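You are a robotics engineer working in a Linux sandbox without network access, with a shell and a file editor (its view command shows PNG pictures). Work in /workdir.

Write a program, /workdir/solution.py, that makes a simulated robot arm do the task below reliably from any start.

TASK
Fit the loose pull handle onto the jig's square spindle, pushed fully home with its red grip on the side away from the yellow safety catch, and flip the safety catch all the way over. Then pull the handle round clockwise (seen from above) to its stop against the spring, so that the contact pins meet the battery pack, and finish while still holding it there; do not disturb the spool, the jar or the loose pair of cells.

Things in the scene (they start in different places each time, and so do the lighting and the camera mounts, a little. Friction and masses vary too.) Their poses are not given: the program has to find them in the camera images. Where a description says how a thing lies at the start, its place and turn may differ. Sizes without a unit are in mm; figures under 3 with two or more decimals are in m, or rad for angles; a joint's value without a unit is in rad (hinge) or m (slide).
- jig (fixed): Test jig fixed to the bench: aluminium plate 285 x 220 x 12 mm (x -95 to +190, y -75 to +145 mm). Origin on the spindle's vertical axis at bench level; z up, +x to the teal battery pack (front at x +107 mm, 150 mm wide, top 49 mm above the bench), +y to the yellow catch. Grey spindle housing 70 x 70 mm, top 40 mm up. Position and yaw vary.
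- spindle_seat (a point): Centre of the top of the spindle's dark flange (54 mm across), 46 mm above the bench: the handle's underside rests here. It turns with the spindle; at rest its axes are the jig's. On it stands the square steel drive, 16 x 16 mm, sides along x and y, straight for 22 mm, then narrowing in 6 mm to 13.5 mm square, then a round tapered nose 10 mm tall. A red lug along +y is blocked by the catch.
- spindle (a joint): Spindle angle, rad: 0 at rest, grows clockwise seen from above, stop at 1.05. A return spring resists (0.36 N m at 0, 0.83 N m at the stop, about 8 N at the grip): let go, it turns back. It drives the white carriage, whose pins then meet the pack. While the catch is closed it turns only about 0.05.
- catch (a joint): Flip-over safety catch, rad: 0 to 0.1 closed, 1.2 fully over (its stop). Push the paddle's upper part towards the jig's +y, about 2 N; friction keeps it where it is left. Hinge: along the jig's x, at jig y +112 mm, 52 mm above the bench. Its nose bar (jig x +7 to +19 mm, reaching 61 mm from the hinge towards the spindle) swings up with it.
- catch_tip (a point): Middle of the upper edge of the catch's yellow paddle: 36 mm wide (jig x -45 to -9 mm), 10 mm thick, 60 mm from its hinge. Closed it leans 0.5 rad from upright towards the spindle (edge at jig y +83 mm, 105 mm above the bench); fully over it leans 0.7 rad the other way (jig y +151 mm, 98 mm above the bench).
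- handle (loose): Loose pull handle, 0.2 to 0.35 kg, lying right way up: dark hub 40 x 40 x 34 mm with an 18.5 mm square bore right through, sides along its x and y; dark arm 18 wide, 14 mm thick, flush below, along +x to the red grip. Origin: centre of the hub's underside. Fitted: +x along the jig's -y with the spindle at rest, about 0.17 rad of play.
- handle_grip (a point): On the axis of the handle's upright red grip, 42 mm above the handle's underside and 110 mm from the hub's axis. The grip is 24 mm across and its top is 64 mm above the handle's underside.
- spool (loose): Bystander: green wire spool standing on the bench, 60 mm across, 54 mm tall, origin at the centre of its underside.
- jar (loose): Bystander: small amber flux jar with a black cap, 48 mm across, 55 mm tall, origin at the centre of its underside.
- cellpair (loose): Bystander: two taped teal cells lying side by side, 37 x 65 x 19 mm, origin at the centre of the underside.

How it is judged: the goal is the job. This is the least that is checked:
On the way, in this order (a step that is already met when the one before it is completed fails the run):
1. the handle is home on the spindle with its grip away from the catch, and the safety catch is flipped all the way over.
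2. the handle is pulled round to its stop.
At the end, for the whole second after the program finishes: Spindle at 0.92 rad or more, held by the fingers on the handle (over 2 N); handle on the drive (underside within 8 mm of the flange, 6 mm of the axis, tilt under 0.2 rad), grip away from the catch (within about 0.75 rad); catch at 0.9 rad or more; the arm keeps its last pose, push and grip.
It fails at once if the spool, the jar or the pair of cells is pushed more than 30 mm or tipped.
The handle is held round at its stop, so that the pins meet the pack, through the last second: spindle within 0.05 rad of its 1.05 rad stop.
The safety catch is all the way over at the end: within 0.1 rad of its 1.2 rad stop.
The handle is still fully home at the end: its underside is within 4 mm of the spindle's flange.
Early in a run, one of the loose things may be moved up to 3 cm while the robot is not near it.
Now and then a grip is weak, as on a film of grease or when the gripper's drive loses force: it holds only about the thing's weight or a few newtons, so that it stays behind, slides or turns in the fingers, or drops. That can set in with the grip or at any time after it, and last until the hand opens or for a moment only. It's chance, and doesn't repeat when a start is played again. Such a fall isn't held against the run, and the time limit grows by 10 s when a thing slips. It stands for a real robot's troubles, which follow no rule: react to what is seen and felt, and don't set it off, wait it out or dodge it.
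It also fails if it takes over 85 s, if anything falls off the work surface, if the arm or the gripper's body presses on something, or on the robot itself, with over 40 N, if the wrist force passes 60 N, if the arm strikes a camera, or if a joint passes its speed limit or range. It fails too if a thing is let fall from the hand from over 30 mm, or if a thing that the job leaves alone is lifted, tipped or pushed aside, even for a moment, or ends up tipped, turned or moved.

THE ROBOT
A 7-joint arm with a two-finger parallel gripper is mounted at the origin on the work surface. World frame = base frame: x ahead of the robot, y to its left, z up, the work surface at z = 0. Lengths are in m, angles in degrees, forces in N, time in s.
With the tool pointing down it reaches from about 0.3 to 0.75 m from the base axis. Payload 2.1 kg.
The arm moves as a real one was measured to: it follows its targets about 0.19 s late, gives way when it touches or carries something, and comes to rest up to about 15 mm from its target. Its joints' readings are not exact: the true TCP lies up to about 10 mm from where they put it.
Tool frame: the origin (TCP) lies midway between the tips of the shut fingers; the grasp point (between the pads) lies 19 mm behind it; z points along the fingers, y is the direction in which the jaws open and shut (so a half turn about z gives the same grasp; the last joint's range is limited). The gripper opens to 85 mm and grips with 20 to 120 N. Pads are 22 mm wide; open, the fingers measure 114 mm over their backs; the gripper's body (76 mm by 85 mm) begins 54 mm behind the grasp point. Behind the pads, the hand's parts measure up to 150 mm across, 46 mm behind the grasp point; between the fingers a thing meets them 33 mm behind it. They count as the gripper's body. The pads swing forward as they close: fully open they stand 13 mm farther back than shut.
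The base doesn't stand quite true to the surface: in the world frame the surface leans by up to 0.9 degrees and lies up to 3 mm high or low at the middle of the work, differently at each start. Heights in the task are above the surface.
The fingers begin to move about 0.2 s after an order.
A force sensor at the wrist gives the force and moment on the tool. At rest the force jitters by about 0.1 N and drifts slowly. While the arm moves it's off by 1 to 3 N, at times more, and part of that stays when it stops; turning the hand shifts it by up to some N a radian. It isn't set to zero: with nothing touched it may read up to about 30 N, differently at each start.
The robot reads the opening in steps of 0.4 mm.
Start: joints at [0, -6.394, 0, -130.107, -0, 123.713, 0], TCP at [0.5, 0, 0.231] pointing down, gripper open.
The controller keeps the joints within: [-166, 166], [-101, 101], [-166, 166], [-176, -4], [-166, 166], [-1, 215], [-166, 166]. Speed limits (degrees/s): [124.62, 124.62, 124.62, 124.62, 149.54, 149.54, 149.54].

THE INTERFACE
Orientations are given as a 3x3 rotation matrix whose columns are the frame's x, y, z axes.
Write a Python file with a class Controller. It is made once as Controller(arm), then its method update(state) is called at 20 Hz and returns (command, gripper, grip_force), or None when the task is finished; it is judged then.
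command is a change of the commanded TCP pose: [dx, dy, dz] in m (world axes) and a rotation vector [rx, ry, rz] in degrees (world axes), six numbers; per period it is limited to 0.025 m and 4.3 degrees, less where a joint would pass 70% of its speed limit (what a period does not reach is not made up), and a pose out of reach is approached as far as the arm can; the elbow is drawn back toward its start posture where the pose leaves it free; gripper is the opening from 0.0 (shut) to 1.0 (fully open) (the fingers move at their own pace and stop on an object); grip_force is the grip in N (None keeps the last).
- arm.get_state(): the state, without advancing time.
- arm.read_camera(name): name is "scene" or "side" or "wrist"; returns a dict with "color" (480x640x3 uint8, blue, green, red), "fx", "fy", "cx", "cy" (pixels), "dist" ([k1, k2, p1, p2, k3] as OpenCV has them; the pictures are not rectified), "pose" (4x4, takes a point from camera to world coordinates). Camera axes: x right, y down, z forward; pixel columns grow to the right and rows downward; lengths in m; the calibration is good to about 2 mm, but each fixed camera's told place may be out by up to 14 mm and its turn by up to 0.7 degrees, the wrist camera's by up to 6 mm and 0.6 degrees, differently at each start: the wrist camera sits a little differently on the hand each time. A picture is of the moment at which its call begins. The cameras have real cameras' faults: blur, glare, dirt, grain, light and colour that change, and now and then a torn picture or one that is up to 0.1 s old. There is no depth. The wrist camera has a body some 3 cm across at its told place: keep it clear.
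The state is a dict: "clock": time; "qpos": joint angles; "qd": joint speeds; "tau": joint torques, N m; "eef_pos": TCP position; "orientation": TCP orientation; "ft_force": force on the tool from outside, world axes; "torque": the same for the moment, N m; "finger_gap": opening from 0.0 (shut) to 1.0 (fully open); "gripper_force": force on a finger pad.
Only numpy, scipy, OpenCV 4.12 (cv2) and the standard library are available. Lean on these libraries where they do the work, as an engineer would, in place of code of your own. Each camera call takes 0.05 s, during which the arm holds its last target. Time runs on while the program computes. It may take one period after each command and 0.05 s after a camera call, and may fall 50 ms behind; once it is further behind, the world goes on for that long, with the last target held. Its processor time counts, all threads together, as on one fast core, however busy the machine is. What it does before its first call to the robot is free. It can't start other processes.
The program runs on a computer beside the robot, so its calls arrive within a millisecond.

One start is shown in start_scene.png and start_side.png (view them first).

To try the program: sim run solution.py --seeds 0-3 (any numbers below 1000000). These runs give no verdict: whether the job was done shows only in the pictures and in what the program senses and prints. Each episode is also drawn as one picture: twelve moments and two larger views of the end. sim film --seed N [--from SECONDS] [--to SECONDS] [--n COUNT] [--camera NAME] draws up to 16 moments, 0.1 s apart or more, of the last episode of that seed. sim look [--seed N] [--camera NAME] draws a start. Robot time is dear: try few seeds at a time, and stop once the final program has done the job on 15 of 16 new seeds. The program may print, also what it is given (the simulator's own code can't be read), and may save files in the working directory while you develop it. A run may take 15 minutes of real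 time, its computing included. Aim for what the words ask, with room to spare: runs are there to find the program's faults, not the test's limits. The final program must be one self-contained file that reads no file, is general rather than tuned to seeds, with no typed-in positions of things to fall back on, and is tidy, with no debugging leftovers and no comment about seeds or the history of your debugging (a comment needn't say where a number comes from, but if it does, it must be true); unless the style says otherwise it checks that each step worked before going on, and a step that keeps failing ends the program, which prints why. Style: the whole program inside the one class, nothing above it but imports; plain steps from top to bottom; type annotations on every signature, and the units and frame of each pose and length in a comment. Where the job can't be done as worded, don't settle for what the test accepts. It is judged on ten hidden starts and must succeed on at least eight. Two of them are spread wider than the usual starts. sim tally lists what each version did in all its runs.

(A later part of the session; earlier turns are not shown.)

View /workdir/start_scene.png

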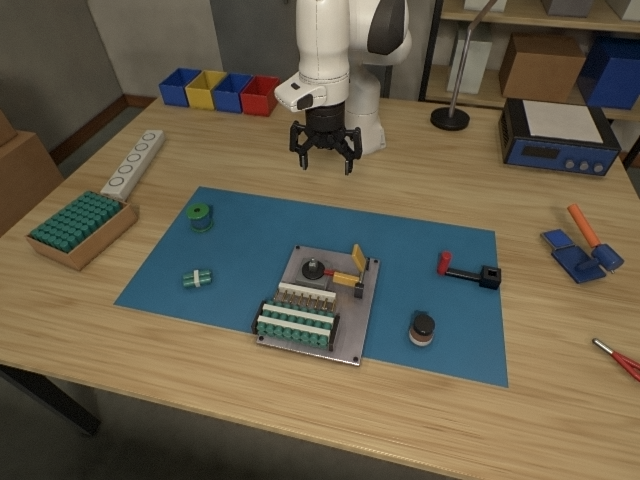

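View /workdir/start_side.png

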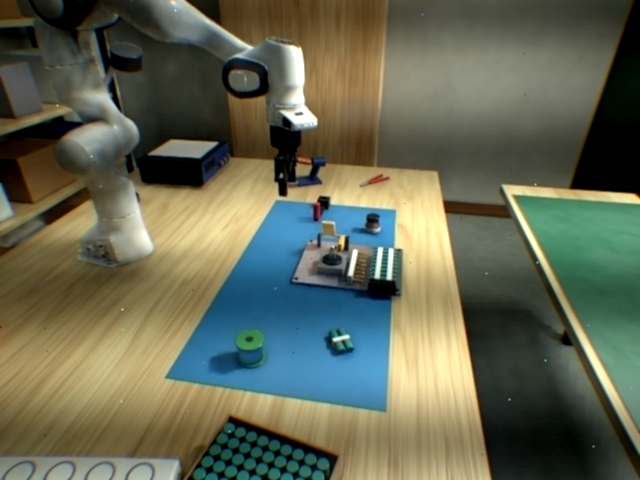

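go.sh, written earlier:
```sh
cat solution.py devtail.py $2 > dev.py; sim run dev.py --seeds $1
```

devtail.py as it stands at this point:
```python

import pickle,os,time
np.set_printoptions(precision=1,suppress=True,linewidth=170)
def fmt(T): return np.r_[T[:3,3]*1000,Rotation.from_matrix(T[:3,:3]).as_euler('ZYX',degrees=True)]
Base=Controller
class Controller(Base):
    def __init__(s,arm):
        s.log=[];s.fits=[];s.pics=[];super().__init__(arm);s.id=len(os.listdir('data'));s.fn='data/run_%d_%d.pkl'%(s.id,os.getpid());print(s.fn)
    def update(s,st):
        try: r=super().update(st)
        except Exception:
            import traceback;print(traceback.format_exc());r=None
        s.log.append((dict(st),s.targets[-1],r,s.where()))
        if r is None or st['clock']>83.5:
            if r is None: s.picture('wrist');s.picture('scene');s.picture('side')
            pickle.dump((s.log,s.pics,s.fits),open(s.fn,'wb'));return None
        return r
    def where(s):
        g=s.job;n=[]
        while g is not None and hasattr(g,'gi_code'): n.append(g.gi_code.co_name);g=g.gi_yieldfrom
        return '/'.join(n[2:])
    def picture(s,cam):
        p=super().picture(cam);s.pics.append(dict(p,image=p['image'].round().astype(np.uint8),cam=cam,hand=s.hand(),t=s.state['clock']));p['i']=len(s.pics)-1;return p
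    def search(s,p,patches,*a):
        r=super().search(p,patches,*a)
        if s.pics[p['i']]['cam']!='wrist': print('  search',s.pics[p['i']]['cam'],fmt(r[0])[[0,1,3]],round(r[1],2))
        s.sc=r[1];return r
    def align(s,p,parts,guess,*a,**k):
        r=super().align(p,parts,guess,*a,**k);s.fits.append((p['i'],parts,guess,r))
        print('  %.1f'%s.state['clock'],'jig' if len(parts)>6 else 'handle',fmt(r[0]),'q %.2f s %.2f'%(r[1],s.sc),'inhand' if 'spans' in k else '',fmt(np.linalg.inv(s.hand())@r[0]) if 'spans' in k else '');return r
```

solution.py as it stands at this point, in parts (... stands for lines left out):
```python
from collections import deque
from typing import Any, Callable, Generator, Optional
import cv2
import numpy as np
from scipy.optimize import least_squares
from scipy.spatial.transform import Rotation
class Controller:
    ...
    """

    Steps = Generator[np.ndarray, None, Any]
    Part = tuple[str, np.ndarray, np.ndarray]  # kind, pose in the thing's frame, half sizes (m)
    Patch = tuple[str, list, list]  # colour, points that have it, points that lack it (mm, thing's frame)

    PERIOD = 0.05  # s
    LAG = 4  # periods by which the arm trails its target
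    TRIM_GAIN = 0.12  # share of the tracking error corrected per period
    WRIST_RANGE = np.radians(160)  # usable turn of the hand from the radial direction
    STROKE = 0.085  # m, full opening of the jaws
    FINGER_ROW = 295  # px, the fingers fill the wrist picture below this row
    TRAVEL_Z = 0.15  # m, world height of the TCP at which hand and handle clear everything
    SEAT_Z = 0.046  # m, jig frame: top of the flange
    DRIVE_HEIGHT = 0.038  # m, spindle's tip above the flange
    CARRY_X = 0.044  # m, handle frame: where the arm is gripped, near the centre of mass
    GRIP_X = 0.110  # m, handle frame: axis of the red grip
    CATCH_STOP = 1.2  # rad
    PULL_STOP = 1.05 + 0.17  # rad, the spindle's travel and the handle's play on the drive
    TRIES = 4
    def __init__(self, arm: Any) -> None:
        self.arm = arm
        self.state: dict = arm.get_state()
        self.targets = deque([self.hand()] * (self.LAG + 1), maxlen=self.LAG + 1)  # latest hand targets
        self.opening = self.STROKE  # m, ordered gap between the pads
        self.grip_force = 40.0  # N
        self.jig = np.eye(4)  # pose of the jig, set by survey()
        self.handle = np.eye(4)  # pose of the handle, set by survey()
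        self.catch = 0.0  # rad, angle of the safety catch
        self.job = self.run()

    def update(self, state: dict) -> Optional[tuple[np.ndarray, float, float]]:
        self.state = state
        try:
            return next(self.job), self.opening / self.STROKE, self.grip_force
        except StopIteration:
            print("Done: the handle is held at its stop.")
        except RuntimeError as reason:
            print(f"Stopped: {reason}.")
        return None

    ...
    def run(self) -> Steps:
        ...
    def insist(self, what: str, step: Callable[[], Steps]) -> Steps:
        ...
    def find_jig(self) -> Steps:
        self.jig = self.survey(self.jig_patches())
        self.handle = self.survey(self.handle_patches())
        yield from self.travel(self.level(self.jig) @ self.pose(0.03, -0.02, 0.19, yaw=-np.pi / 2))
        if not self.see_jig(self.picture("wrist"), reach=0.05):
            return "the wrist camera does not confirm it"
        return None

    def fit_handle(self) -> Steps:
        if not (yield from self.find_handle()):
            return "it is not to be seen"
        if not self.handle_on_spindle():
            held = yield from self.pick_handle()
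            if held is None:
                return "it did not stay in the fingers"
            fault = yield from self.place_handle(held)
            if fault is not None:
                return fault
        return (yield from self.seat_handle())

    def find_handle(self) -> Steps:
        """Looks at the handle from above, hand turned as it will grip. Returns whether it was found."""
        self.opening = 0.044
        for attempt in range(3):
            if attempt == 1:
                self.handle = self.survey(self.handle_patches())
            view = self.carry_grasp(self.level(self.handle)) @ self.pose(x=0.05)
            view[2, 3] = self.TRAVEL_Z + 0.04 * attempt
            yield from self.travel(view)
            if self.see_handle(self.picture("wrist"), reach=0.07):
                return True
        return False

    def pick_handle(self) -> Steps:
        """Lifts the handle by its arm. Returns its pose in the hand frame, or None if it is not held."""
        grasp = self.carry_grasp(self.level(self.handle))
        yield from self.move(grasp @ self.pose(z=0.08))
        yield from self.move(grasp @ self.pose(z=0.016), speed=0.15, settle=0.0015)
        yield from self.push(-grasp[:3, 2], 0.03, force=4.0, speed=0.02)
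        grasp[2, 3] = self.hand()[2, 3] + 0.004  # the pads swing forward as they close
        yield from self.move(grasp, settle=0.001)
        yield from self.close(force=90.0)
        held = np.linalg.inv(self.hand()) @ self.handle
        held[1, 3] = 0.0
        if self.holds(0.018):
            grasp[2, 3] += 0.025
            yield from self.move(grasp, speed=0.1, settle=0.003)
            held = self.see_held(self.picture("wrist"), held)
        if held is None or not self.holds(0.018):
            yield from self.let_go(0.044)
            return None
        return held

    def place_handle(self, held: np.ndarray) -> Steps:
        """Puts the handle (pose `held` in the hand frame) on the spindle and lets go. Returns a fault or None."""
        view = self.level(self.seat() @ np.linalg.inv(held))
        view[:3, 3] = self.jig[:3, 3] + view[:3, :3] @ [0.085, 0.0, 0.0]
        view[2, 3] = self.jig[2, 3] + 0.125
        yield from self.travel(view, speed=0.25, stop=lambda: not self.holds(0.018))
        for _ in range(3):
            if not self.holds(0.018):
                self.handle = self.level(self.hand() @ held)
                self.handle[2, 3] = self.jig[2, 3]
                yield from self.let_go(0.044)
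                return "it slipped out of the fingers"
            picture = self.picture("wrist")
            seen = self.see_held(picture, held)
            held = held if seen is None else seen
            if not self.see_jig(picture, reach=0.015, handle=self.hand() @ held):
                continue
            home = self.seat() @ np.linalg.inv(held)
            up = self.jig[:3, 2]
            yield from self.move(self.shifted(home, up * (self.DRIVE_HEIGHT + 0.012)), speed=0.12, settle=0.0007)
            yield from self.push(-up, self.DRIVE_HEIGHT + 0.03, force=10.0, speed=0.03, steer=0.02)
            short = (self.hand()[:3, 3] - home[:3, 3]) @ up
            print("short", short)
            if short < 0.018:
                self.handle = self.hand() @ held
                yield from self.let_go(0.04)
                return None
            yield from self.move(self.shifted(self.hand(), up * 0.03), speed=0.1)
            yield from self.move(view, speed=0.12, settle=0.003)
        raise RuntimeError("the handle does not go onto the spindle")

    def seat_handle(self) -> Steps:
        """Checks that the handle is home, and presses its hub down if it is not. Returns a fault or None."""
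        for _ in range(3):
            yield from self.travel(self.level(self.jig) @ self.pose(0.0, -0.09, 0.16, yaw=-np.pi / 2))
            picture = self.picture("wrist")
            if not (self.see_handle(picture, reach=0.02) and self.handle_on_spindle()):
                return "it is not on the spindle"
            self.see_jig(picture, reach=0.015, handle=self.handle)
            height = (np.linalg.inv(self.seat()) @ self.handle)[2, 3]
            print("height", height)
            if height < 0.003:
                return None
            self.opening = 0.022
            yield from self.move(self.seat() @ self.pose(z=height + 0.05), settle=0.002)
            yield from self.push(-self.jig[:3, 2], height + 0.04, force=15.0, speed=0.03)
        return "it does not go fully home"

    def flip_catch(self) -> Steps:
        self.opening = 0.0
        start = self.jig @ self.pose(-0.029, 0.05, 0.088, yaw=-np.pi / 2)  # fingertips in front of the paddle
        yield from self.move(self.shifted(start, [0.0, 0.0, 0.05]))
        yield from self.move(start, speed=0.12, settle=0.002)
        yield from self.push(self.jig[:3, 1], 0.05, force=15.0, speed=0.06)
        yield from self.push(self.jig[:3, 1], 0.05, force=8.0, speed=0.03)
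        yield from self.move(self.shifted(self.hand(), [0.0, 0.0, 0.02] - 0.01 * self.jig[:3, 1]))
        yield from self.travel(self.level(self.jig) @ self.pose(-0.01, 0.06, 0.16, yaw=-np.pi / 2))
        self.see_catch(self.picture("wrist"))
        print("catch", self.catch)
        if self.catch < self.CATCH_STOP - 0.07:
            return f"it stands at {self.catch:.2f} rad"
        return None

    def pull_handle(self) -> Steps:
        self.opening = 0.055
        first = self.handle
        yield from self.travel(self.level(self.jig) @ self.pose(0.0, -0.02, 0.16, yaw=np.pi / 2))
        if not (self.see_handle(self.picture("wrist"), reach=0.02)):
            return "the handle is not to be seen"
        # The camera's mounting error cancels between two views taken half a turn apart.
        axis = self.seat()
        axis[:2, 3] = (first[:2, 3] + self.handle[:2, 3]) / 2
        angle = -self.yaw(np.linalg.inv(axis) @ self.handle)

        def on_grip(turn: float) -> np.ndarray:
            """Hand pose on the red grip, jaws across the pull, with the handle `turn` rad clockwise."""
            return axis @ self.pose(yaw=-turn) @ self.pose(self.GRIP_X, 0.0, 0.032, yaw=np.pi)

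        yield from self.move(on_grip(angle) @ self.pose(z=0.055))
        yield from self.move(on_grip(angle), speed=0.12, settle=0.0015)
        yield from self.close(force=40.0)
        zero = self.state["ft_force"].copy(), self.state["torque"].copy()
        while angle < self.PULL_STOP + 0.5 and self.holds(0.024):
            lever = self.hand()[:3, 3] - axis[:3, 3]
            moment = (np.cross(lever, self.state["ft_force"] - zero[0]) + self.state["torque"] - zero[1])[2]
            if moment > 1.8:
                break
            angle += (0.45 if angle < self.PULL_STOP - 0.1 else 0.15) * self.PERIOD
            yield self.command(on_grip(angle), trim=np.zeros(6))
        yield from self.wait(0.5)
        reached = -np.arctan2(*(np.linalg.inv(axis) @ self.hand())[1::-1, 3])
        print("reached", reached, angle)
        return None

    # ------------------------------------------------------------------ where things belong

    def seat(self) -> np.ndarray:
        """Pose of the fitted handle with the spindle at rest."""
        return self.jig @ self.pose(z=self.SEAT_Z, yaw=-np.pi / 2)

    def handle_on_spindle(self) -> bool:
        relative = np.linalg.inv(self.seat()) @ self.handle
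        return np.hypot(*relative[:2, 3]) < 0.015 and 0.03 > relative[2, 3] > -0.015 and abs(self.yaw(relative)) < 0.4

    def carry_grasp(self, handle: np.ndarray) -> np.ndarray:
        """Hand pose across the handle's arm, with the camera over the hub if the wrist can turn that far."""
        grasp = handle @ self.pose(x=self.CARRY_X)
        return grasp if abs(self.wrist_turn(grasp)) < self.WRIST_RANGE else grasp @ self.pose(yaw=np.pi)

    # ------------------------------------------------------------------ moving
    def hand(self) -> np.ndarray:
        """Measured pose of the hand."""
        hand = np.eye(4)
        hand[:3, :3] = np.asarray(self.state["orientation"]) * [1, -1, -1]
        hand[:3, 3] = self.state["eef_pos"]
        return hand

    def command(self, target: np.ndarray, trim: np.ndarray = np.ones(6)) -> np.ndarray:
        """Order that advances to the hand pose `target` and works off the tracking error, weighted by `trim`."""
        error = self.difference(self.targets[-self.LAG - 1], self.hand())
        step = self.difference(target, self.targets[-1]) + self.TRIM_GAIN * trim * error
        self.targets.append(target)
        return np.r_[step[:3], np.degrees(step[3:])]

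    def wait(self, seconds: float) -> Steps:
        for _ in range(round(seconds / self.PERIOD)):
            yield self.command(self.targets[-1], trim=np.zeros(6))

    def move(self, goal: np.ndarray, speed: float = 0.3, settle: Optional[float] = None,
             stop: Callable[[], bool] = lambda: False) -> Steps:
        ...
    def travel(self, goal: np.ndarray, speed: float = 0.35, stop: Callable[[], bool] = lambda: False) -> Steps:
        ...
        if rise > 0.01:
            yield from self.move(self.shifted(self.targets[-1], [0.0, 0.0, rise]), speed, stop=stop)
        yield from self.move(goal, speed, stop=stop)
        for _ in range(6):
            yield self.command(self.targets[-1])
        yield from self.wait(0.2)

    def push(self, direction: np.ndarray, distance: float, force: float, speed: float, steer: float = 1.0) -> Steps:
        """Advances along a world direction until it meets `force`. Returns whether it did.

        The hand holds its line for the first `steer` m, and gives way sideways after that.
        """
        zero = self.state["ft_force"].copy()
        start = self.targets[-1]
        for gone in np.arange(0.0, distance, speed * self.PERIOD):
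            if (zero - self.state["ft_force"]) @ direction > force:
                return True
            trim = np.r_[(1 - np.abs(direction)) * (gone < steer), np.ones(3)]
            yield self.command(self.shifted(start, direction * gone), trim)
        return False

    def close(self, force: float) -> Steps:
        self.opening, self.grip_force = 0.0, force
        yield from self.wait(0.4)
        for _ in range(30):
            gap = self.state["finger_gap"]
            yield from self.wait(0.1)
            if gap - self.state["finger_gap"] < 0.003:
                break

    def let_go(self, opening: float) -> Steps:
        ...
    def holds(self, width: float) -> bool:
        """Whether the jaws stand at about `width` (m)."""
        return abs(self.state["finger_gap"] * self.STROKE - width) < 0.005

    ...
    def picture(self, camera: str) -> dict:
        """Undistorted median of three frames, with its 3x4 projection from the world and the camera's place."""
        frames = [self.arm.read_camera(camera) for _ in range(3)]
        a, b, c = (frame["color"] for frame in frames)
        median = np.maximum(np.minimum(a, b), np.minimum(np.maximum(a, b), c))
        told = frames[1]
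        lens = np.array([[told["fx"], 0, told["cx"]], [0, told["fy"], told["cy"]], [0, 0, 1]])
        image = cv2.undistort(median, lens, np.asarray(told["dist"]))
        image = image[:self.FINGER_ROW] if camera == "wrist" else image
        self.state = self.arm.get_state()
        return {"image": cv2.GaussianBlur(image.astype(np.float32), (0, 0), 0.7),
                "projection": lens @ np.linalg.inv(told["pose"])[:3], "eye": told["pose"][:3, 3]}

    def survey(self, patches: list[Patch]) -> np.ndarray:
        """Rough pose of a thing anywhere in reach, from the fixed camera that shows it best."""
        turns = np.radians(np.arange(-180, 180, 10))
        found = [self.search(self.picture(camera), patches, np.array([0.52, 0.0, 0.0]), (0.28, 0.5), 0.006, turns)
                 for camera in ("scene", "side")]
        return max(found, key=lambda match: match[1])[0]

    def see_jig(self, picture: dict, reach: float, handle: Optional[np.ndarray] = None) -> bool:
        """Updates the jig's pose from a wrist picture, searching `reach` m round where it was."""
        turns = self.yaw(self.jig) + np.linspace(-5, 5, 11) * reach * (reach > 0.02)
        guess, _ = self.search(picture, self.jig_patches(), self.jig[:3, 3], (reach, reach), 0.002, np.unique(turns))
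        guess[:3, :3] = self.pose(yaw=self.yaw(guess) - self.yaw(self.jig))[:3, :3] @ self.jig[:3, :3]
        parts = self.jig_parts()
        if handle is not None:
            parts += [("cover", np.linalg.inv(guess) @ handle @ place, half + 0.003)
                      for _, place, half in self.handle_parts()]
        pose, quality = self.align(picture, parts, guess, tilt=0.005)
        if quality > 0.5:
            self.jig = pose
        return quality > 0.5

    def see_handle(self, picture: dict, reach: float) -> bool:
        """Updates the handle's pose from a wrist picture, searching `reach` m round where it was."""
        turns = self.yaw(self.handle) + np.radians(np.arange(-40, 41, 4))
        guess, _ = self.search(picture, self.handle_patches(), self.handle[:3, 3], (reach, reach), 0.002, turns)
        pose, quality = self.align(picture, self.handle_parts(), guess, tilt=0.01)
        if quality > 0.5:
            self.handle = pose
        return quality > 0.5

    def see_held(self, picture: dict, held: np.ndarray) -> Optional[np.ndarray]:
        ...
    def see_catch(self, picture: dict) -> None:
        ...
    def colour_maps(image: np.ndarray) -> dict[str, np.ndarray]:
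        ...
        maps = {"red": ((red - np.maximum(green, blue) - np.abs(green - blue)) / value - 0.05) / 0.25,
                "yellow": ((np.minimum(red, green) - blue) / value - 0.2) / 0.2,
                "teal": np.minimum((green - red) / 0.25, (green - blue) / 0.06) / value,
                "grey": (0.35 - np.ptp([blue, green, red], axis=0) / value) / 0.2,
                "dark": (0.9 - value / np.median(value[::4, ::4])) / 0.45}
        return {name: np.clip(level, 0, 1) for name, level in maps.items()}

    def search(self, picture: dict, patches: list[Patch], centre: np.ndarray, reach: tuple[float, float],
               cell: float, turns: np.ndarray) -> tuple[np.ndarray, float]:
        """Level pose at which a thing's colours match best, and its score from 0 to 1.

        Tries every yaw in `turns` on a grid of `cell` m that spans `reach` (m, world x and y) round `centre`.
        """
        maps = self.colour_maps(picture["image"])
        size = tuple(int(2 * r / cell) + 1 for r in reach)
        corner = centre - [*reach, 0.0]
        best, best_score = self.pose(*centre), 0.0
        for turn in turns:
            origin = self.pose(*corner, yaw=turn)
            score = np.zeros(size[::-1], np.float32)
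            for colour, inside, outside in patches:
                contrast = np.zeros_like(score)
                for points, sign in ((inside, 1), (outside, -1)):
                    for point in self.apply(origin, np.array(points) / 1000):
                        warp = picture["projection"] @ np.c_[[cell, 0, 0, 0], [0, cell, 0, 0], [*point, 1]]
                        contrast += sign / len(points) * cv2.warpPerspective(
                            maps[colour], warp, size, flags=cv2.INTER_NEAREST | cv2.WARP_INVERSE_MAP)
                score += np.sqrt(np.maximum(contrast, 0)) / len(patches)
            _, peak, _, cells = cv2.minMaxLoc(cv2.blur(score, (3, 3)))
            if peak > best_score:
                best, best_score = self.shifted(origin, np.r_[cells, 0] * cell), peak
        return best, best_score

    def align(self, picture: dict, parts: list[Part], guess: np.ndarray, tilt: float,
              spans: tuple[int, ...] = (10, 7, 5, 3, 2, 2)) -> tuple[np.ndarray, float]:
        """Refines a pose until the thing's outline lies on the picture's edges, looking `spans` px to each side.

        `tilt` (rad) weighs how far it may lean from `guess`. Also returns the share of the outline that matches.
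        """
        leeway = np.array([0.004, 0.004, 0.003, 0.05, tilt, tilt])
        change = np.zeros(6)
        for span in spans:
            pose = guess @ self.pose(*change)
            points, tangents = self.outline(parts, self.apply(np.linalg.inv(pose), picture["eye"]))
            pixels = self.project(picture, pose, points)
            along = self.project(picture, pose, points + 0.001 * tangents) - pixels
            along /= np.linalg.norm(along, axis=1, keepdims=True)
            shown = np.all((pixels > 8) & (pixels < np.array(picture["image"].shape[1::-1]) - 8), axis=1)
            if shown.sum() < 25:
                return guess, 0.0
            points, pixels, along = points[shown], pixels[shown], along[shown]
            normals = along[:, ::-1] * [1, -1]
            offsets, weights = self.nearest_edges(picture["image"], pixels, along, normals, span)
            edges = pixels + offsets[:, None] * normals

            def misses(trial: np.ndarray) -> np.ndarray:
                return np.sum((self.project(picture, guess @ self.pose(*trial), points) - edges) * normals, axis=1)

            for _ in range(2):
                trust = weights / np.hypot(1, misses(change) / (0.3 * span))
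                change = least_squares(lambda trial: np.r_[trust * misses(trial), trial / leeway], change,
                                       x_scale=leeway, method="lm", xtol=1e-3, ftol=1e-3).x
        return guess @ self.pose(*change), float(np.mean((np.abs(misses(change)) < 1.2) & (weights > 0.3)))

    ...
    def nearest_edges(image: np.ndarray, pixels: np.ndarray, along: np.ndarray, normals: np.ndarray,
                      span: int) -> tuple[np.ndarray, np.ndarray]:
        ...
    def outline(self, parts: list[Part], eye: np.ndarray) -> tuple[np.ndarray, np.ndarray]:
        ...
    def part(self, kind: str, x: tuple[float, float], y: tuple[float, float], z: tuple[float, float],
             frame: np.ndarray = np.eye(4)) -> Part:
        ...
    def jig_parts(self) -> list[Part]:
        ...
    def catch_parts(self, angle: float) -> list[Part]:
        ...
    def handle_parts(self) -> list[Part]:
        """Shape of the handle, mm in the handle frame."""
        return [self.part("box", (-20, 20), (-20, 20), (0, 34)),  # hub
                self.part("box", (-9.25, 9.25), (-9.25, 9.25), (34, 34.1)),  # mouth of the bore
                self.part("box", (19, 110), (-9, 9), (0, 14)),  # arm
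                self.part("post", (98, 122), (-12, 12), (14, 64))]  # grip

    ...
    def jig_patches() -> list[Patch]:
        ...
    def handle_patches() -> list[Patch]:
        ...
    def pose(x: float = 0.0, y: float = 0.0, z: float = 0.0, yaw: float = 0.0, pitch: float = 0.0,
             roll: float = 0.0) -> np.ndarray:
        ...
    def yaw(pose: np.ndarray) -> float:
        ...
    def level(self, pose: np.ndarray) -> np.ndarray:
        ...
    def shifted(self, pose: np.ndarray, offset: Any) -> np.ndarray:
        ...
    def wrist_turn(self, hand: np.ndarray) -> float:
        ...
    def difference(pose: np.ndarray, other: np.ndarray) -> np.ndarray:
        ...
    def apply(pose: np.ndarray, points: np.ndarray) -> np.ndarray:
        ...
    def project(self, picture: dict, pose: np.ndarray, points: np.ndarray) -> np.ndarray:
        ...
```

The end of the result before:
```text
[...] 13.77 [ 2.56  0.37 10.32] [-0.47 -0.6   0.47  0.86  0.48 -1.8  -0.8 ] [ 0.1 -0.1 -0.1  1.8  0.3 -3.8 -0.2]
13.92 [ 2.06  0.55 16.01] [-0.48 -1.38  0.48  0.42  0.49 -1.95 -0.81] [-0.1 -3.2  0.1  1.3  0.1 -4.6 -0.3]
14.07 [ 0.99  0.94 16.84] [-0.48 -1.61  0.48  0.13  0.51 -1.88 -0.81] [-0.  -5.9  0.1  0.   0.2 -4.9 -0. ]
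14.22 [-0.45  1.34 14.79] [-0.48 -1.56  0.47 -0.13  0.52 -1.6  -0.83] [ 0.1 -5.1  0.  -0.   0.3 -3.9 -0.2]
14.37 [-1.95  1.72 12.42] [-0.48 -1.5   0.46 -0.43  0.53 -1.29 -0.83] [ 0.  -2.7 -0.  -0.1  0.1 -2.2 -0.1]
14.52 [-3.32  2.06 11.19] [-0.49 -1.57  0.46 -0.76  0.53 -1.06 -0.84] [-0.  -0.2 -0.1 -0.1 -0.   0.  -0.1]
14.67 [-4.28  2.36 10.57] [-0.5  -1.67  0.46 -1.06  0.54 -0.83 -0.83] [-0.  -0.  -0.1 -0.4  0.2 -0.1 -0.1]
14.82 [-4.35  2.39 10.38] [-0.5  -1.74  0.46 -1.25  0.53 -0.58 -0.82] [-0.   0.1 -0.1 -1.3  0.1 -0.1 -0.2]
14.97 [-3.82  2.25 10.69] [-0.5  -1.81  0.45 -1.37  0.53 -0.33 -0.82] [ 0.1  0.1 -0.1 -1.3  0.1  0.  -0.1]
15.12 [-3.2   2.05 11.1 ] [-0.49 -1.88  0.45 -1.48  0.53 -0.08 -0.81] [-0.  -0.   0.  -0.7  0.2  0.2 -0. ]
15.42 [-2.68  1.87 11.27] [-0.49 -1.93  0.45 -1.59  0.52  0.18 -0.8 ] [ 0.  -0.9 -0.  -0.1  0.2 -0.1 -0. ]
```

```bash
cd /workdir; cat > ident2.py <<'E'
import pickle,glob,sys,numpy as np
from scipy.optimize import least_squares
from scipy.spatial.transform import Rotation as Rot
np.set_printoptions(precision=2,suppress=True,linewidth=170)
def fk(q):
    a=[0,0,0,.0825,-.0825,0,.088];d=[.333,0,.316,0,.384,0,0];al=np.radians([0,-90,90,90,-90,90,90]);T=np.eye(4);Z=[];O=[]
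    for i in range(7):
        c,s=np.cos(al[i]),np.sin(al[i]);C,S=np.cos(q[i]),np.sin(q[i])
        T=T@np.array([[C,-S,0,a[i]],[S*c,C*c,-s,-s*d[i]],[S*s,C*s,c,c*d[i]],[0,0,0,1]]);Z.append(T[:3,2]);O.append(T[:3,3])
    return T,np.array(Z),np.array(O)
def step(q,v,c,f,tau,a):
    for k in range(5):
        e=c-q;v=v+(np.sign(e)*np.maximum(abs(e)-f,0)/tau-v)*.01/a;q=q+v*.01
    return q,v
if __name__=='__main__':
  log,_,_=pickle.load(open(glob.glob('data/run_%s_*'%sys.argv[1])[0],'rb'));log=log[:-1]
  p=np.array([l[0]['eef_pos'] for l in log]);u=np.array([l[2][0][:3] for l in log]);t=np.array([l[0]['clock'] for l in log]);Q=np.array([l[0]['qpos'] for l in log])
  for i in (0,200,400):
    T=fk(np.radians(Q[i]))[0];E=np.eye(4);E[:3,:3]=log[i][0]['orientation'];E[:3,3]=p[i];print((np.linalg.inv(T)@E)[:3].ravel()*1000)
  c=p[0]+np.cumsum(u,0);R=[Rot.from_matrix(log[0][0]['orientation'])]
  for l in log: R.append(Rot.from_rotvec(l[2][0][3:],degrees=True)*R[-1])
  R=R[1:];QC=[]
  for i in range(len(p)):
    k=min(i+4,len(p)-1);st=log[k][0];T,Z,O=fk(np.radians(st['qpos']));J=np.vstack([np.cross(Z,p[k]-O).T,Z.T])
    QC.append(Q[k]+np.degrees(np.linalg.pinv(J)@np.r_[c[i]-p[k],(R[i]*Rot.from_matrix(st['orientation']).inv()).as_rotvec()]))
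  tt=np.arange(0,22,.05);idx=np.searchsorted(t,tt+.03)-1;idx[idx<0]=0;QC=np.array(QC)[idx];Qa=np.array([np.interp(tt,t,Q[:,j]) for j in range(7)]).T
  for j in range(7):
    def res(x):
        cc=np.interp(tt-x[4],tt,QC[:,j])+x[3];q=Qa[0,j];v=0;o=[]
        for k in range(len(tt)): o.append(q);q,v=step(q,v,cc[k],x[0],x[1],x[2])
        return np.array(o)-Qa[:,j]
    r=least_squares(res,[.7,.1,.04,0,.06],loss='soft_l1',f_scale=.2,bounds=([0,.02,.012,-2,0],[3,1,1,2,.3]));print(j+1,r.x,np.std(r.fun))
E
python3 ident2.py 1
```

```text
[1000.     0.     0.     0.    -0.  1000.    -0.    -0.    -0.     0.  1000.   280.4]
[1000.    -0.     0.     0.     0.  1000.     0.    -0.    -0.    -0.  1000.   280.4]
[1000.    -0.    -0.    -0.     0.  1000.     0.     0.     0.    -0.  1000.   280.4]
1 [0.85 0.11 0.12 0.2  0.04] 0.4473635074924554
2 [1.43 0.2  0.09 0.62 0.1 ] 0.3639352657543422
3 [ 0.    0.15  0.07 -0.13  0.08] 0.2707298988601059
4 [ 1.21  0.19  0.01 -0.    0.14] 0.28992456883887674
5 [0.8  0.32 0.01 0.29 0.  ] 0.13550882985251378
6 [1.21 0.16 0.11 0.26 0.05] 0.2852637173851972
7 [ 1.11  0.15  0.04 -0.31  0.09] 0.24973725263046842
```

```bash
cd /workdir; python3 - <<'E'
s=open('solution.py').read()
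a=s.index("    def command(self");b=s.index("    def wait(self")
s=s[:a]+'''    def jacobian(self) -> np.ndarray:
        """6x7 map from joint turns (rad) to the TCP's shift (m) and rotation (rad), world axes."""
        frame, columns = np.eye(4), []
        for (along, twist, up), angle in zip(self.LINKS, np.radians(self.state["qpos"])):
            frame = frame @ self.pose(x=along, roll=twist * np.pi / 2) @ self.pose(z=up, yaw=angle)
            columns.append(np.r_[np.cross(frame[:3, 2], self.state["eef_pos"] - frame[:3, 3]), frame[:3, 2]])
        return np.array(columns).T

    def command(self, target: np.ndarray, trim: np.ndarray = np.ones(6)) -> np.ndarray:
        """Order that advances to the hand pose `target` and works off the tracking error, weighted by `trim`.

        A joint that changes direction sticks until its order has crossed a dead band, so that is crossed quickly.
        """
        error = np.mean([self.difference(past, self.hand()) for past in list(self.targets)[:-2]], axis=0)
        step = self.difference(target, self.targets[-1]) + self.TRIM_GAIN * trim * error
        jacobian = self.jacobian()
        lead = np.clip(self.lead + self.LEAD_GAIN * np.linalg.pinv(jacobian) @ step, -self.DEAD_BAND, self.DEAD_BAND)
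        step += jacobian @ (lead - self.lead)
        self.lead = lead
        self.targets.append(target.copy())
        return np.r_[step[:3], np.degrees(step[3:])]

'''+s[b:]
s=s.replace('''    LAG = 4  # periods by which the arm trails its target
''','''    LINKS = ((0, 0, 0.333), (0, -1, 0), (0, 1, 0.316), (0.0825, 1, 0), (-0.0825, -1, 0.384), (0, 1, 0),
             (0.088, 1, 0))  # modified Denavit-Hartenberg table: a (m), alpha (quarter turns), d (m)
    DEAD_BAND = np.radians([0.3, 1.0, 0.3, 1.0, 0.5, 1.0, 0.6])  # by which each joint trails for friction
    LEAD_GAIN = 5.0  # how much faster than the wanted motion the dead band is crossed
''')
s=s.replace("deque([self.hand()] * (self.LAG + 1), maxlen=self.LAG + 1)  # latest hand targets","deque([self.hand()] * 7, maxlen=7)  # latest hand targets, which the arm trails\n        self.lead = np.zeros(7)  # rad, by which each joint is ordered ahead into its dead band")
open('solution.py','w').write(s)
E
cat > tune.py <<'E'
import numpy as np
from ident2 import fk,step,Rot
from solution import Controller
class Sim:
    def __init__(s,rng):
        s.q=np.array([0,-6.394,0,-130.107,0,123.713,0.]);s.c=s.q.copy();s.v=np.zeros(7);s.h=[s.c.copy()]*3
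        s.f=np.array([.5,1.35,.4,1.25,.7,1.25,.9])*rng.uniform(.7,1.25,7);s.tau=np.array([.11,.15,.13,.13,.2,.14,.14])*rng.uniform(.7,1.3);s.b=rng.normal(0,.3,7)
    def T(s,q):
        T,Z,O=fk(np.radians(q));T=T@Controller.pose(z=.2804);return T,np.vstack([np.cross(Z,T[:3,3]-O).T,Z.T])
    def get_state(s):
        T,_=s.T(s.q);return dict(qpos=s.q,eef_pos=T[:3,3],orientation=T[:3,:3],ft_force=np.zeros(3))
    def go(s,u):
        u=u.copy();u[:3]*=min(1,.025/(np.linalg.norm(u[:3])+1e-9));u[3:]*=min(1,4.3/(np.linalg.norm(u[3:])+1e-9))
        s.c=s.c+np.degrees(np.linalg.pinv(s.T(s.c)[1])@np.r_[u[:3],np.radians(u[3:])]);s.h.append(s.c.copy())
        s.q,s.v=step(s.q,s.v,(s.h[-2]+s.h[-3])/2+s.b,s.f,s.tau,.04)
def trial(seed,g,k,db):
    rng=np.random.default_rng(seed);A=Sim(rng);C=Controller(A);C.TRIM_GAIN=g;C.LEAD_GAIN=k;C.DEAD_BAND=Controller.DEAD_BAND*db
    H=C.pose(rng.uniform(.42,.62),rng.uniform(-.15,.15),.046,-1.57+rng.uniform(-.5,.5));E=[];n=0
    def run(gen,rec=False):
        nonlocal n
        for u in gen:
            A.go(u);C.state=A.get_state();n+=1
            if rec: E.append(C.hand()[:3,3]-H[:3,3])
    run(C.travel(H@C.pose(.045,0,.09)));mv=np.linalg.norm(A.v);n=0
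    run(C.move(H@C.pose(z=.065),speed=.12));run(C.push(np.array([0,0,-1.]),.07,10,.03),True);E=np.array(E)
    m=(E[:,2]<.04)&(E[:,2]>.02);return np.hypot(E[m,0],E[m,1]).max()*1000,mv,n
for g,k,db in[(.12,0,1),(.2,0,1),(.12,3,1),(.12,5,1),(.12,8,1),(.08,8,1),(.16,5,1),(.12,5,.7),(.16,8,.8),(.12,5,1.2)]:
    r=np.array([trial(i,g,k,db) for i in range(12)]);print(g,k,db,r.mean(0).round(2),r.max(0).round(2))
E
python3 tune.py
```

```text
0.12 0 1 [ 2.58  1.91 61.  ] [ 4.23  2.31 61.  ]
0.2 0 1 [ 3.2   2.35 61.  ] [ 6.12  3.72 61.  ]
0.12 3 1 [ 1.72  1.92 61.  ] [ 3.81  2.53 61.  ]
0.12 5 1 [ 1.66  1.93 61.  ] [ 3.77  2.49 61.  ]
0.12 8 1 [ 1.63  1.92 61.  ] [ 3.64  2.45 61.  ]
0.08 8 1 [ 1.48  1.53 61.  ] [ 3.6   2.05 61.  ]
0.16 5 1 [ 1.53  2.14 61.  ] [ 2.9   3.36 61.  ]
0.12 5 0.7 [ 1.99  1.88 61.  ] [ 3.76  2.41 61.  ]
0.16 8 0.8 [ 1.76  2.12 61.  ] [ 3.37  3.18 61.  ]
0.12 5 1.2 [ 1.61  1.97 61.  ] [ 3.67  2.67 61.  ]
```

```bash
cd /workdir; cat > tune2.py <<'E'
src=open('tune.py').read();exec(src[:src.index('def trial')])
np.set_printoptions(precision=1,suppress=True,linewidth=200)
def trial(seed,g,k,v,h,w):
    rng=np.random.default_rng(seed);A=Sim(rng);C=Controller(A);C.TRIM_GAIN=g;C.LEAD_GAIN=k
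    H=C.pose(rng.uniform(.42,.62),rng.uniform(-.15,.15),.046,-1.57+rng.uniform(-.5,.5));E=[];n=0
    def run(gen,rec=False):
        nonlocal n
        for u in gen:
            A.go(u);C.state=A.get_state();n+=1
            if rec: E.append(C.hand()[:3,3]-H[:3,3])
    run(C.travel(H@C.pose(.045,0,.09)));mv=np.linalg.norm(A.T(A.q)[1][:3]@np.radians(A.v))*1000;n=0
    run(C.move(H@C.pose(z=h),speed=v),True);run(C.push(np.array([0,0,-1.]),h,10,w),True);E=np.array(E)
    if seed<2 and g==.12 and v==.12 and h==.065: print(E[::3].T*1000)
    m=(E[:,2]<.04)&(E[:,2]>.025);return np.hypot(E[m,0],E[m,1]).max()*1000,mv,n
for a in[(.12,5,.12,.065,.03),(.12,5,.08,.075,.03),(.12,5,.08,.085,.035),(.08,8,.08,.08,.03),(.16,5,.08,.08,.03),(.1,8,.08,.08,.03)]:
    r=np.array([trial(i,*a) for i in range(16)]);print(a,r.mean(0),r.max(0))
E
python3 tune2.py
```

```text
[[  1.8   1.9   2.1   1.   -1.1  -2.8  -3.1  -2.4  -1.4  -0.4   0.5   1.3   2.    2.5   3.    3.4   3.7   3.3   2.5   1.7]
 [-44.9 -43.9 -38.6 -26.5 -13.5  -5.6  -2.8  -1.7  -0.9  -0.3   0.2   0.6   1.1   1.4   1.3   0.9   0.7   0.3  -0.3  -0.8]
 [ 89.4  88.6  85.1  78.5  70.6  64.9  61.3  57.2  52.7  48.3  43.9  39.8  35.8  31.9  28.   24.2  20.4  16.2  11.7   7.2]]
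[[ -8.1  -7.9  -5.    1.1   6.3   6.4   4.2   2.5   1.4   0.8   0.6   0.5   0.5   0.6   0.6   0.8   0.9   1.    1.    0.9]
 [-39.2 -39.6 -36.6 -26.2 -14.4  -7.   -4.4  -3.1  -1.8  -0.7  -0.    0.3   0.3   0.2   0.4   0.8   1.3   1.7   1.7   1.1]
 [ 86.7  86.4  84.8  81.8  77.5  72.8  69.3  64.8  60.2  55.6  51.1  46.5  42.   37.4  32.8  28.2  23.7  19.1  14.5   9.9]]
(0.12, 5, 0.12, 0.065, 0.03) [ 1.4  4.  58. ] [ 3.5  8.7 58. ]
(0.12, 5, 0.08, 0.075, 0.03) [ 1.3  4.  67. ] [ 2.7  8.7 67. ]
(0.12, 5, 0.08, 0.085, 0.035) [ 1.3  4.  66. ] [ 2.5  8.7 66. ]
(0.08, 8, 0.08, 0.08, 0.03) [ 1.5  2.8 71. ] [ 3.2  4.8 71. ]
(0.16, 5, 0.08, 0.08, 0.03) [ 1.   4.8 71. ] [ 2.1 10.2 71. ]
(0.1, 8, 0.08, 0.08, 0.03) [ 1.3  3.5 71. ] [ 2.7  9.1 71. ]
```

```bash
cd /workdir; python3 - <<'E'
s=open('solution.py').read()
def between(a,b,new):
    global s
    i=s.index(a);j=s.index(b,i);s=s[:i]+new+s[j:]
def rep(a,b):
    global s
    assert a in s,a
    s=s.replace(a,b)
rep("LEAD_GAIN = 5.0","LEAD_GAIN = 6.0")
rep("TRIM_GAIN = 0.12  # share of the tracking error corrected per period","TRIM_GAIN = 0.14  # share of the tracking error corrected per period\n    STIFFNESS = 1500.0  # N/m, with which the hand holds its course in contact")
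rep('''        self.catch = 0.0  #''','''        self.grasp_z: Optional[float] = None  # m, TCP's height over the handle's seen underside, learnt by touch
        self.catch = 0.0  #''')
between("    def fit_handle(self)","    # ------------------------------------------------------------------ where",'''    def fit_handle(self) -> Steps:
        if not (yield from self.find_handle()):
            return "it is not to be seen"
        held = yield from self.pick_handle()
        if held is None:
            return "it did not stay in the fingers"
        yield from self.place_handle(held)
        if np.linalg.norm((self.handle - self.jig)[:2, 3]) > 0.03:
            return "it slipped out of the fingers on the way"
        return (yield from self.seat_handle())

    def find_handle(self) -> Steps:
        """Looks at the handle from above, hand turned as it will grip. Returns whether it was found."""
        self.opening = 0.044
        for attempt in range(3):
            if attempt == 1:
                self.handle = self.survey(self.handle_patches())
            view = self.carry_grasp(self.level(self.handle)) @ self.pose(x=0.045)
            view[2, 3] = self.TRAVEL_Z + 0.01 + 0.03 * attempt
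            yield from self.travel(view)
            picture = self.picture("wrist")
            if any(self.see_handle(picture, reach=0.07, height=height) for height in (0.0, 0.025, 0.05)):
                return True
        return False

    def pick_handle(self) -> Steps:
        """Lifts the handle by its arm. Returns its pose in the hand frame, or None if it is not held."""
        grasp = self.carry_grasp(self.level(self.handle))
        yield from self.move(grasp @ self.pose(z=0.09))
        yield from self.move(grasp @ self.pose(z=0.03), speed=0.15)
        if self.grasp_z is None:
            if not (yield from self.push(-grasp[:3, 2], 0.06, force=5.0, speed=0.025)):
                return None
            self.grasp_z = self.hand()[2, 3] - grasp[2, 3] + 0.004  # the pads swing forward as they close
        grasp = grasp @ self.pose(z=self.grasp_z)
        yield from self.move(grasp, speed=0.04, settle=0.002)
        yield from self.close(force=90.0)
        held = np.linalg.inv(self.hand()) @ self.handle
        held[1, 3] = 0.0
        if self.holds(0.018):
            yield from self.travel(grasp @ self.pose(z=0.022), speed=0.1)
            held = self.see_held(self.picture("wrist"), held)
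        if held is None or not self.holds(0.018):
            yield from self.let_go(0.044)
            return None
        return held

    def place_handle(self, held: np.ndarray) -> Steps:
        """Puts the handle (pose `held` in the hand frame) on the spindle, lets go and notes where it was left."""
        view = self.level(self.seat() @ np.linalg.inv(held))
        view[:3, 3] = self.jig[:3, 3] + view[:3, :3] @ [0.085, 0.0, 0.125]
        for _ in range(self.TRIES):
            yield from self.travel(view, speed=0.25, stop=lambda: not self.holds(0.018))
            if not self.holds(0.018):
                break
            picture = self.picture("wrist")
            seen = self.see_held(picture, held)
            held = held if seen is None else seen
            self.see_jig(picture, reach=0.015, handle=self.hand() @ held)
            home = self.seat() @ np.linalg.inv(held)
            up = self.jig[:3, 2]
            yield from self.move(self.shifted(home, 0.07 * up), speed=0.09)
            yield from self.push(-up, 0.09, force=10.0, speed=0.03)
            short = (self.hand() - home)[:3, 3] @ up
            print("short", short)
            if short < 0.018:
                yield from self.move(self.hand(), speed=0.05)
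                break
        else:
            raise RuntimeError("the handle does not go onto the spindle")
        self.handle = self.hand() @ held
        yield from self.let_go(0.04)

    def seat_handle(self) -> Steps:
        """Checks that the handle is home, and presses its hub down if it is not. Returns a fault or None."""
        for tolerance in (0.003, 0.005, 0.005):  # m
            yield from self.travel(self.level(self.jig) @ self.pose(0.0, -0.11, 0.18, yaw=-np.pi / 2))
            picture = self.picture("wrist")
            self.see_jig(picture, reach=0.015, handle=self.seat())
            self.handle = self.seat()
            if not self.see_handle(picture, reach=0.002, height=self.SEAT_Z):
                return "it is not on the spindle"
            height = (np.linalg.inv(self.seat()) @ self.handle)[2, 3]
            print("height", height)
            if height < tolerance:
                return None
            self.opening = 0.022
            yield from self.move(self.seat() @ self.pose(z=height + 0.06), settle=0.002)
            yield from self.push(-self.jig[:3, 2], height + 0.05, force=15.0, speed=0.03)
        return "it does not go fully home"

    def flip_catch(self) -> Steps:
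        self.opening = 0.0
        start = self.jig @ self.pose(-0.029, 0.048, 0.086 + self.grasp_z, yaw=-np.pi / 2)  # in front of the paddle
        yield from self.move(self.shifted(start, [0.0, 0.0, 0.06]))
        yield from self.move(start, speed=0.12, settle=0.003)
        yield from self.push(self.jig[:3, 1], 0.11, force=11.0, speed=0.045)
        yield from self.move(self.shifted(self.hand(), [0.0, 0.0, 0.02] - 0.015 * self.jig[:3, 1]), speed=0.15)
        yield from self.travel(self.level(self.jig) @ self.pose(-0.01, 0.06, 0.16, yaw=-np.pi / 2))
        self.see_catch(self.picture("wrist"))
        print("catch", self.catch)
        if self.catch < self.CATCH_STOP - 0.07:
            return f"it stands at {self.catch:.2f} rad"
        return None

    def pull_handle(self) -> Steps:
        self.opening = 0.055
        first = self.handle
        yield from self.travel(self.level(self.jig) @ self.pose(0.0, -0.005, 0.17, yaw=np.pi / 2))
        if not self.see_handle(self.picture("wrist"), reach=0.02, height=self.SEAT_Z):
            return "the handle is not to be seen"
        # The camera's mounting error cancels between two views taken half a turn apart.
        axis = self.seat()
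        axis[:2, 3] = (first[:2, 3] + self.handle[:2, 3]) / 2
        angle = -self.yaw(np.linalg.inv(axis) @ self.handle)
        height = 0.028 + self.grasp_z

        def on_grip(turn: float) -> np.ndarray:
            """Hand pose on the red grip, jaws across the pull, with the handle `turn` rad clockwise."""
            return axis @ self.pose(yaw=-turn) @ self.pose(self.GRIP_X, 0.0, height, yaw=np.pi)

        yield from self.move(on_grip(angle) @ self.pose(z=0.06))
        yield from self.move(on_grip(angle), speed=0.1, settle=0.002)
        zero = self.state["ft_force"].copy()
        yield from self.close(force=40.0)
        height = (np.linalg.inv(axis) @ self.hand())[2, 3] - 0.002  # leans on the handle to keep it home
        while angle < self.PULL_STOP + 0.3 and self.holds(0.024):
            pull = (self.state["ft_force"] - zero) @ -self.hand()[:3, 1]
            if pull > 18:
                break
            angle += (0.45 if angle < self.PULL_STOP - 0.05 else 0.15) * self.PERIOD
            yield self.command(on_grip(angle), zero)
        yield from self.wait(0.5)
        reached = -np.arctan2(*(np.linalg.inv(axis) @ self.hand())[1::-1, 3])
        print("reached", reached, angle)
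        return None

''')
between("    def handle_on_spindle","    def carry_grasp","")
between("    def command(self","        jacobian = self.jacobian()",'''    def command(self, target: np.ndarray, zero: Optional[np.ndarray] = None) -> np.ndarray:
        """Order that advances to the hand pose `target` and works off the tracking error.

        Given `zero`, the force reading (N) with nothing touched, the hand gives way to contact like a spring.
        A joint that changes direction sticks until its order has crossed a dead band, so that is crossed quickly.
        """
        error = np.mean([self.difference(past, self.hand()) for past in list(self.targets)[:-2]], axis=0)
        if zero is not None:
            force = self.state["ft_force"] - zero
            error = np.r_[error[:3] + (force - np.clip(force, -1.5, 1.5)) / self.STIFFNESS, np.zeros(3)]
        step = self.difference(target, self.targets[-1]) + self.TRIM_GAIN * error
''')
rep("            yield self.command(self.targets[-1], trim=np.zeros(6))","            self.targets.append(self.targets[-1])\n            yield np.zeros(6)")
between("    def push(self","    def close(",'''    def push(self, direction: np.ndarray, distance: float, force: float, speed: float) -> Steps:
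        """Advances along a world direction until it meets `force`. Returns whether it did."""
        zero = np.mean(self.forces, axis=0)
        start = self.targets[-1]
        for gone in np.arange(0.0, distance, speed * self.PERIOD):
            if (zero - self.state["ft_force"]) @ direction > force:
                return True
            yield self.command(self.shifted(start, direction * gone), zero)
        return False

''')
rep("        self.state = state\n","        self.state = state\n        self.forces.append(state[\"ft_force\"])\n")
rep("        self.opening = self.STROKE","        self.forces: deque = deque(maxlen=6)  # N, world axes: latest readings of the wrist sensor\n        self.opening = self.STROKE")
rep('''        return abs(self.state["finger_gap"] * self.STROKE - width) < 0.005''','''        return -0.008 < self.state["finger_gap"] * self.STROKE - width < 0.003''')
rep('''        frames = [self.arm.read_camera(camera) for _ in range(3)]
''','''        frames = [self.arm.read_camera(camera) for _ in range(2)]
        self.state = self.arm.get_state()
        frames.append(self.arm.read_camera(camera))
''')
rep("told = frames[1]","told = frames[-1]")
rep('''        self.state = self.arm.get_state()
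        return {"image"''','''        return {"image"''')
between("    def survey(","    def see_jig",'''    def survey(self, patches: list[Patch]) -> np.ndarray:
        """Rough pose of a thing anywhere in reach, from the two fixed cameras."""
        return self.search([self.picture("scene"), self.picture("side")], patches, np.array([0.52, 0.0, 0.0]),
                           (0.28, 0.5), 0.006, np.radians(np.arange(-180, 180, 10)))[0]

''')
rep("self.search(picture, self.jig_patches()","self.search([picture], self.jig_patches()")
rep("def see_handle(self, picture: dict, reach: float) -> bool:","def see_handle(self, picture: dict, reach: float, height: float) -> bool:")
rep('''        guess, _ = self.search(picture, self.handle_patches(), self.handle[:3, 3], (reach, reach), 0.002, turns)''','''        centre = np.r_[self.handle[:2, 3], self.jig[2, 3] + height]
        guess, _ = self.search([picture], self.handle_patches(), centre, (reach, reach), 0.002, turns)''')
between("    def search(","    def align(",'''    def search(self, pictures: list[dict], patches: list[Patch], centre: np.ndarray, reach: tuple[float, float],
               cell: float, turns: np.ndarray) -> tuple[np.ndarray, float]:
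        """Level pose at which a thing's colours match best, and its score from 0 to 1.

        Tries every yaw in `turns` on a grid of `cell` m that spans `reach` (m, world x and y) round `centre`.
        The first picture fixes the place; further ones support it if they agree within five cells.
        """
        maps = [self.colour_maps(picture["image"]) for picture in pictures]
        size = tuple(int(2 * r / cell) + 1 for r in reach)
        best, best_score = self.pose(*centre), 0.0
        for turn in turns:
            origin = self.pose(*(centre - [*reach, 0.0]), yaw=turn)
            scores = [self.colour_match(picture, colours, patches, origin, cell, size)
                      for picture, colours in zip(pictures, maps)]
            total = scores[0] + sum(cv2.dilate(score, np.ones((11, 11))) for score in scores[1:])
            _, peak, _, cells = cv2.minMaxLoc(total / len(scores))
            if peak > best_score:
                best, best_score = self.shifted(origin, np.r_[cells, 0] * cell), peak
        return best, best_score

    def colour_match(self, picture: dict, maps: dict[str, np.ndarray], patches: list[Patch], origin: np.ndarray,
                     cell: float, size: tuple[int, ...]) -> np.ndarray:
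        """Score of the thing at the pose `origin` shifted along world x (columns) and y (rows) by `cell` m."""
        score = np.zeros(size[::-1], np.float32)
        warp = picture["projection"][:, :3] * cell
        for colour, inside, outside in patches:
            contrast = np.zeros_like(score)
            for points, sign in ((inside, 1), (outside, -1)):
                for ray in self.apply(picture["projection"] @ origin, np.array(points) / 1000):
                    warp[:, 2] = ray
                    contrast += sign / len(points) * cv2.warpPerspective(
                        maps[colour], warp, size, flags=cv2.INTER_NEAREST | cv2.WARP_INVERSE_MAP)
            score += np.sqrt(np.maximum(contrast, 0)) / len(patches)
        return cv2.blur(score, (3, 3))

''')
rep('''                self.part("box", (-9.25''','''                self.part("box", (-19.5, 19.5), (-19.5, 19.5), (34, 34.1)),  # its bevelled top
                self.part("box", (-9.25''')
open('solution.py','w').write(s)
d=open('devtail.py').read()
d=d.replace("if s.pics[p['i']]['cam']!='wrist': print('  search',s.pics[p['i']]['cam'],","if len(p)>1: print('  search',")
open('devtail.py','w').write(d)
E
sh go.sh 0
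```

```text
seed 0: ran (41.9 s, 0.55 s of it while the program computed)
  peaks (forces smoothed over 0.04 s; joint_speed as a share of its limit): {'wrist_N': 22.22, 'joint_speed': 0.58}
  printed:
    data/run_2_7952.pkl
      search [510.  64. -20.] 0.65
      search [ 630. -218.  100.] 0.63
      3.3 jig [531.8  56.6  10.3 -16.6  -0.7   0.1] q 0.57 s 0.85  
      7.0 handle [ 639.9 -236.3   11.2   96.9    0.7   -0.6] q 0.73 s 0.88  
      13.1 handle [ 640.5 -225.6   38.4   98.4    0.4   -1.2] q 0.66 s 0.88 inhand [-36.2   1.6   4.3   1.    0.5  -1.1]
      17.3 handle [ 516.     3.9  140.  -108.2   -0.5   -1.1] q 0.64 s 0.88 inhand [-36.4   1.7   5.7   0.4   0.   -1. ]
      17.3 jig [531.6  57.4   9.7 -16.9  -0.3   0.1] q 0.58 s 0.49  
    short 0.027934667205168493
      21.2 handle [ 511.9   19.1  132.9 -103.9   -0.1   -2.1] q 0.55 s 0.49 inhand [-37.    1.6   6.    2.4   0.3  -1.2]
      21.2 jig [531.8  58.4   9.4 -16.6  -0.3   0.2] q 0.62 s 0.52  
    short 0.0048988283303212895
      27.0 jig [531.8  56.4  10.5 -17.   -0.7   0.4] q 0.56 s 0.59  
      27.0 handle [ 531.3   56.    57.3 -106.6    0.1    0.4] q 0.76 s 0.80  
    height 0.0007464835878525575
    catch 1.2
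      37.7 handle [ 544.2   60.1   56.4 -114.1    0.2   -0.3] q 0.40 s 0.81  
    37.7 s: could not pull the handle to its stop: the handle is not to be seen.
      38.5 handle [ 544.9   59.6   54.9 -114.7    0.2   -0.5] q 0.38 s 0.81  
    38.5 s: could not pull the handle to its stop: the handle is not to be seen.
      39.3 handle [ 544.9   59.6   55.7 -114.8    0.1   -0.6] q 0.38 s 0.80  
    39.3 s: could not pull the handle to its stop: the handle is not to be seen.
      40.1 handle [ 544.2   60.1   56.3 -114.2    0.2   -0.5] q 0.41 s 0.81  
    40.1 s: could not pull the handle to its stop: the handle is not to be seen.
    Stopped: could not pull the handle to its stop in 4 tries.
seed 0 drawn, picture: /workdir/pics/film_3_0.png
1 run
```

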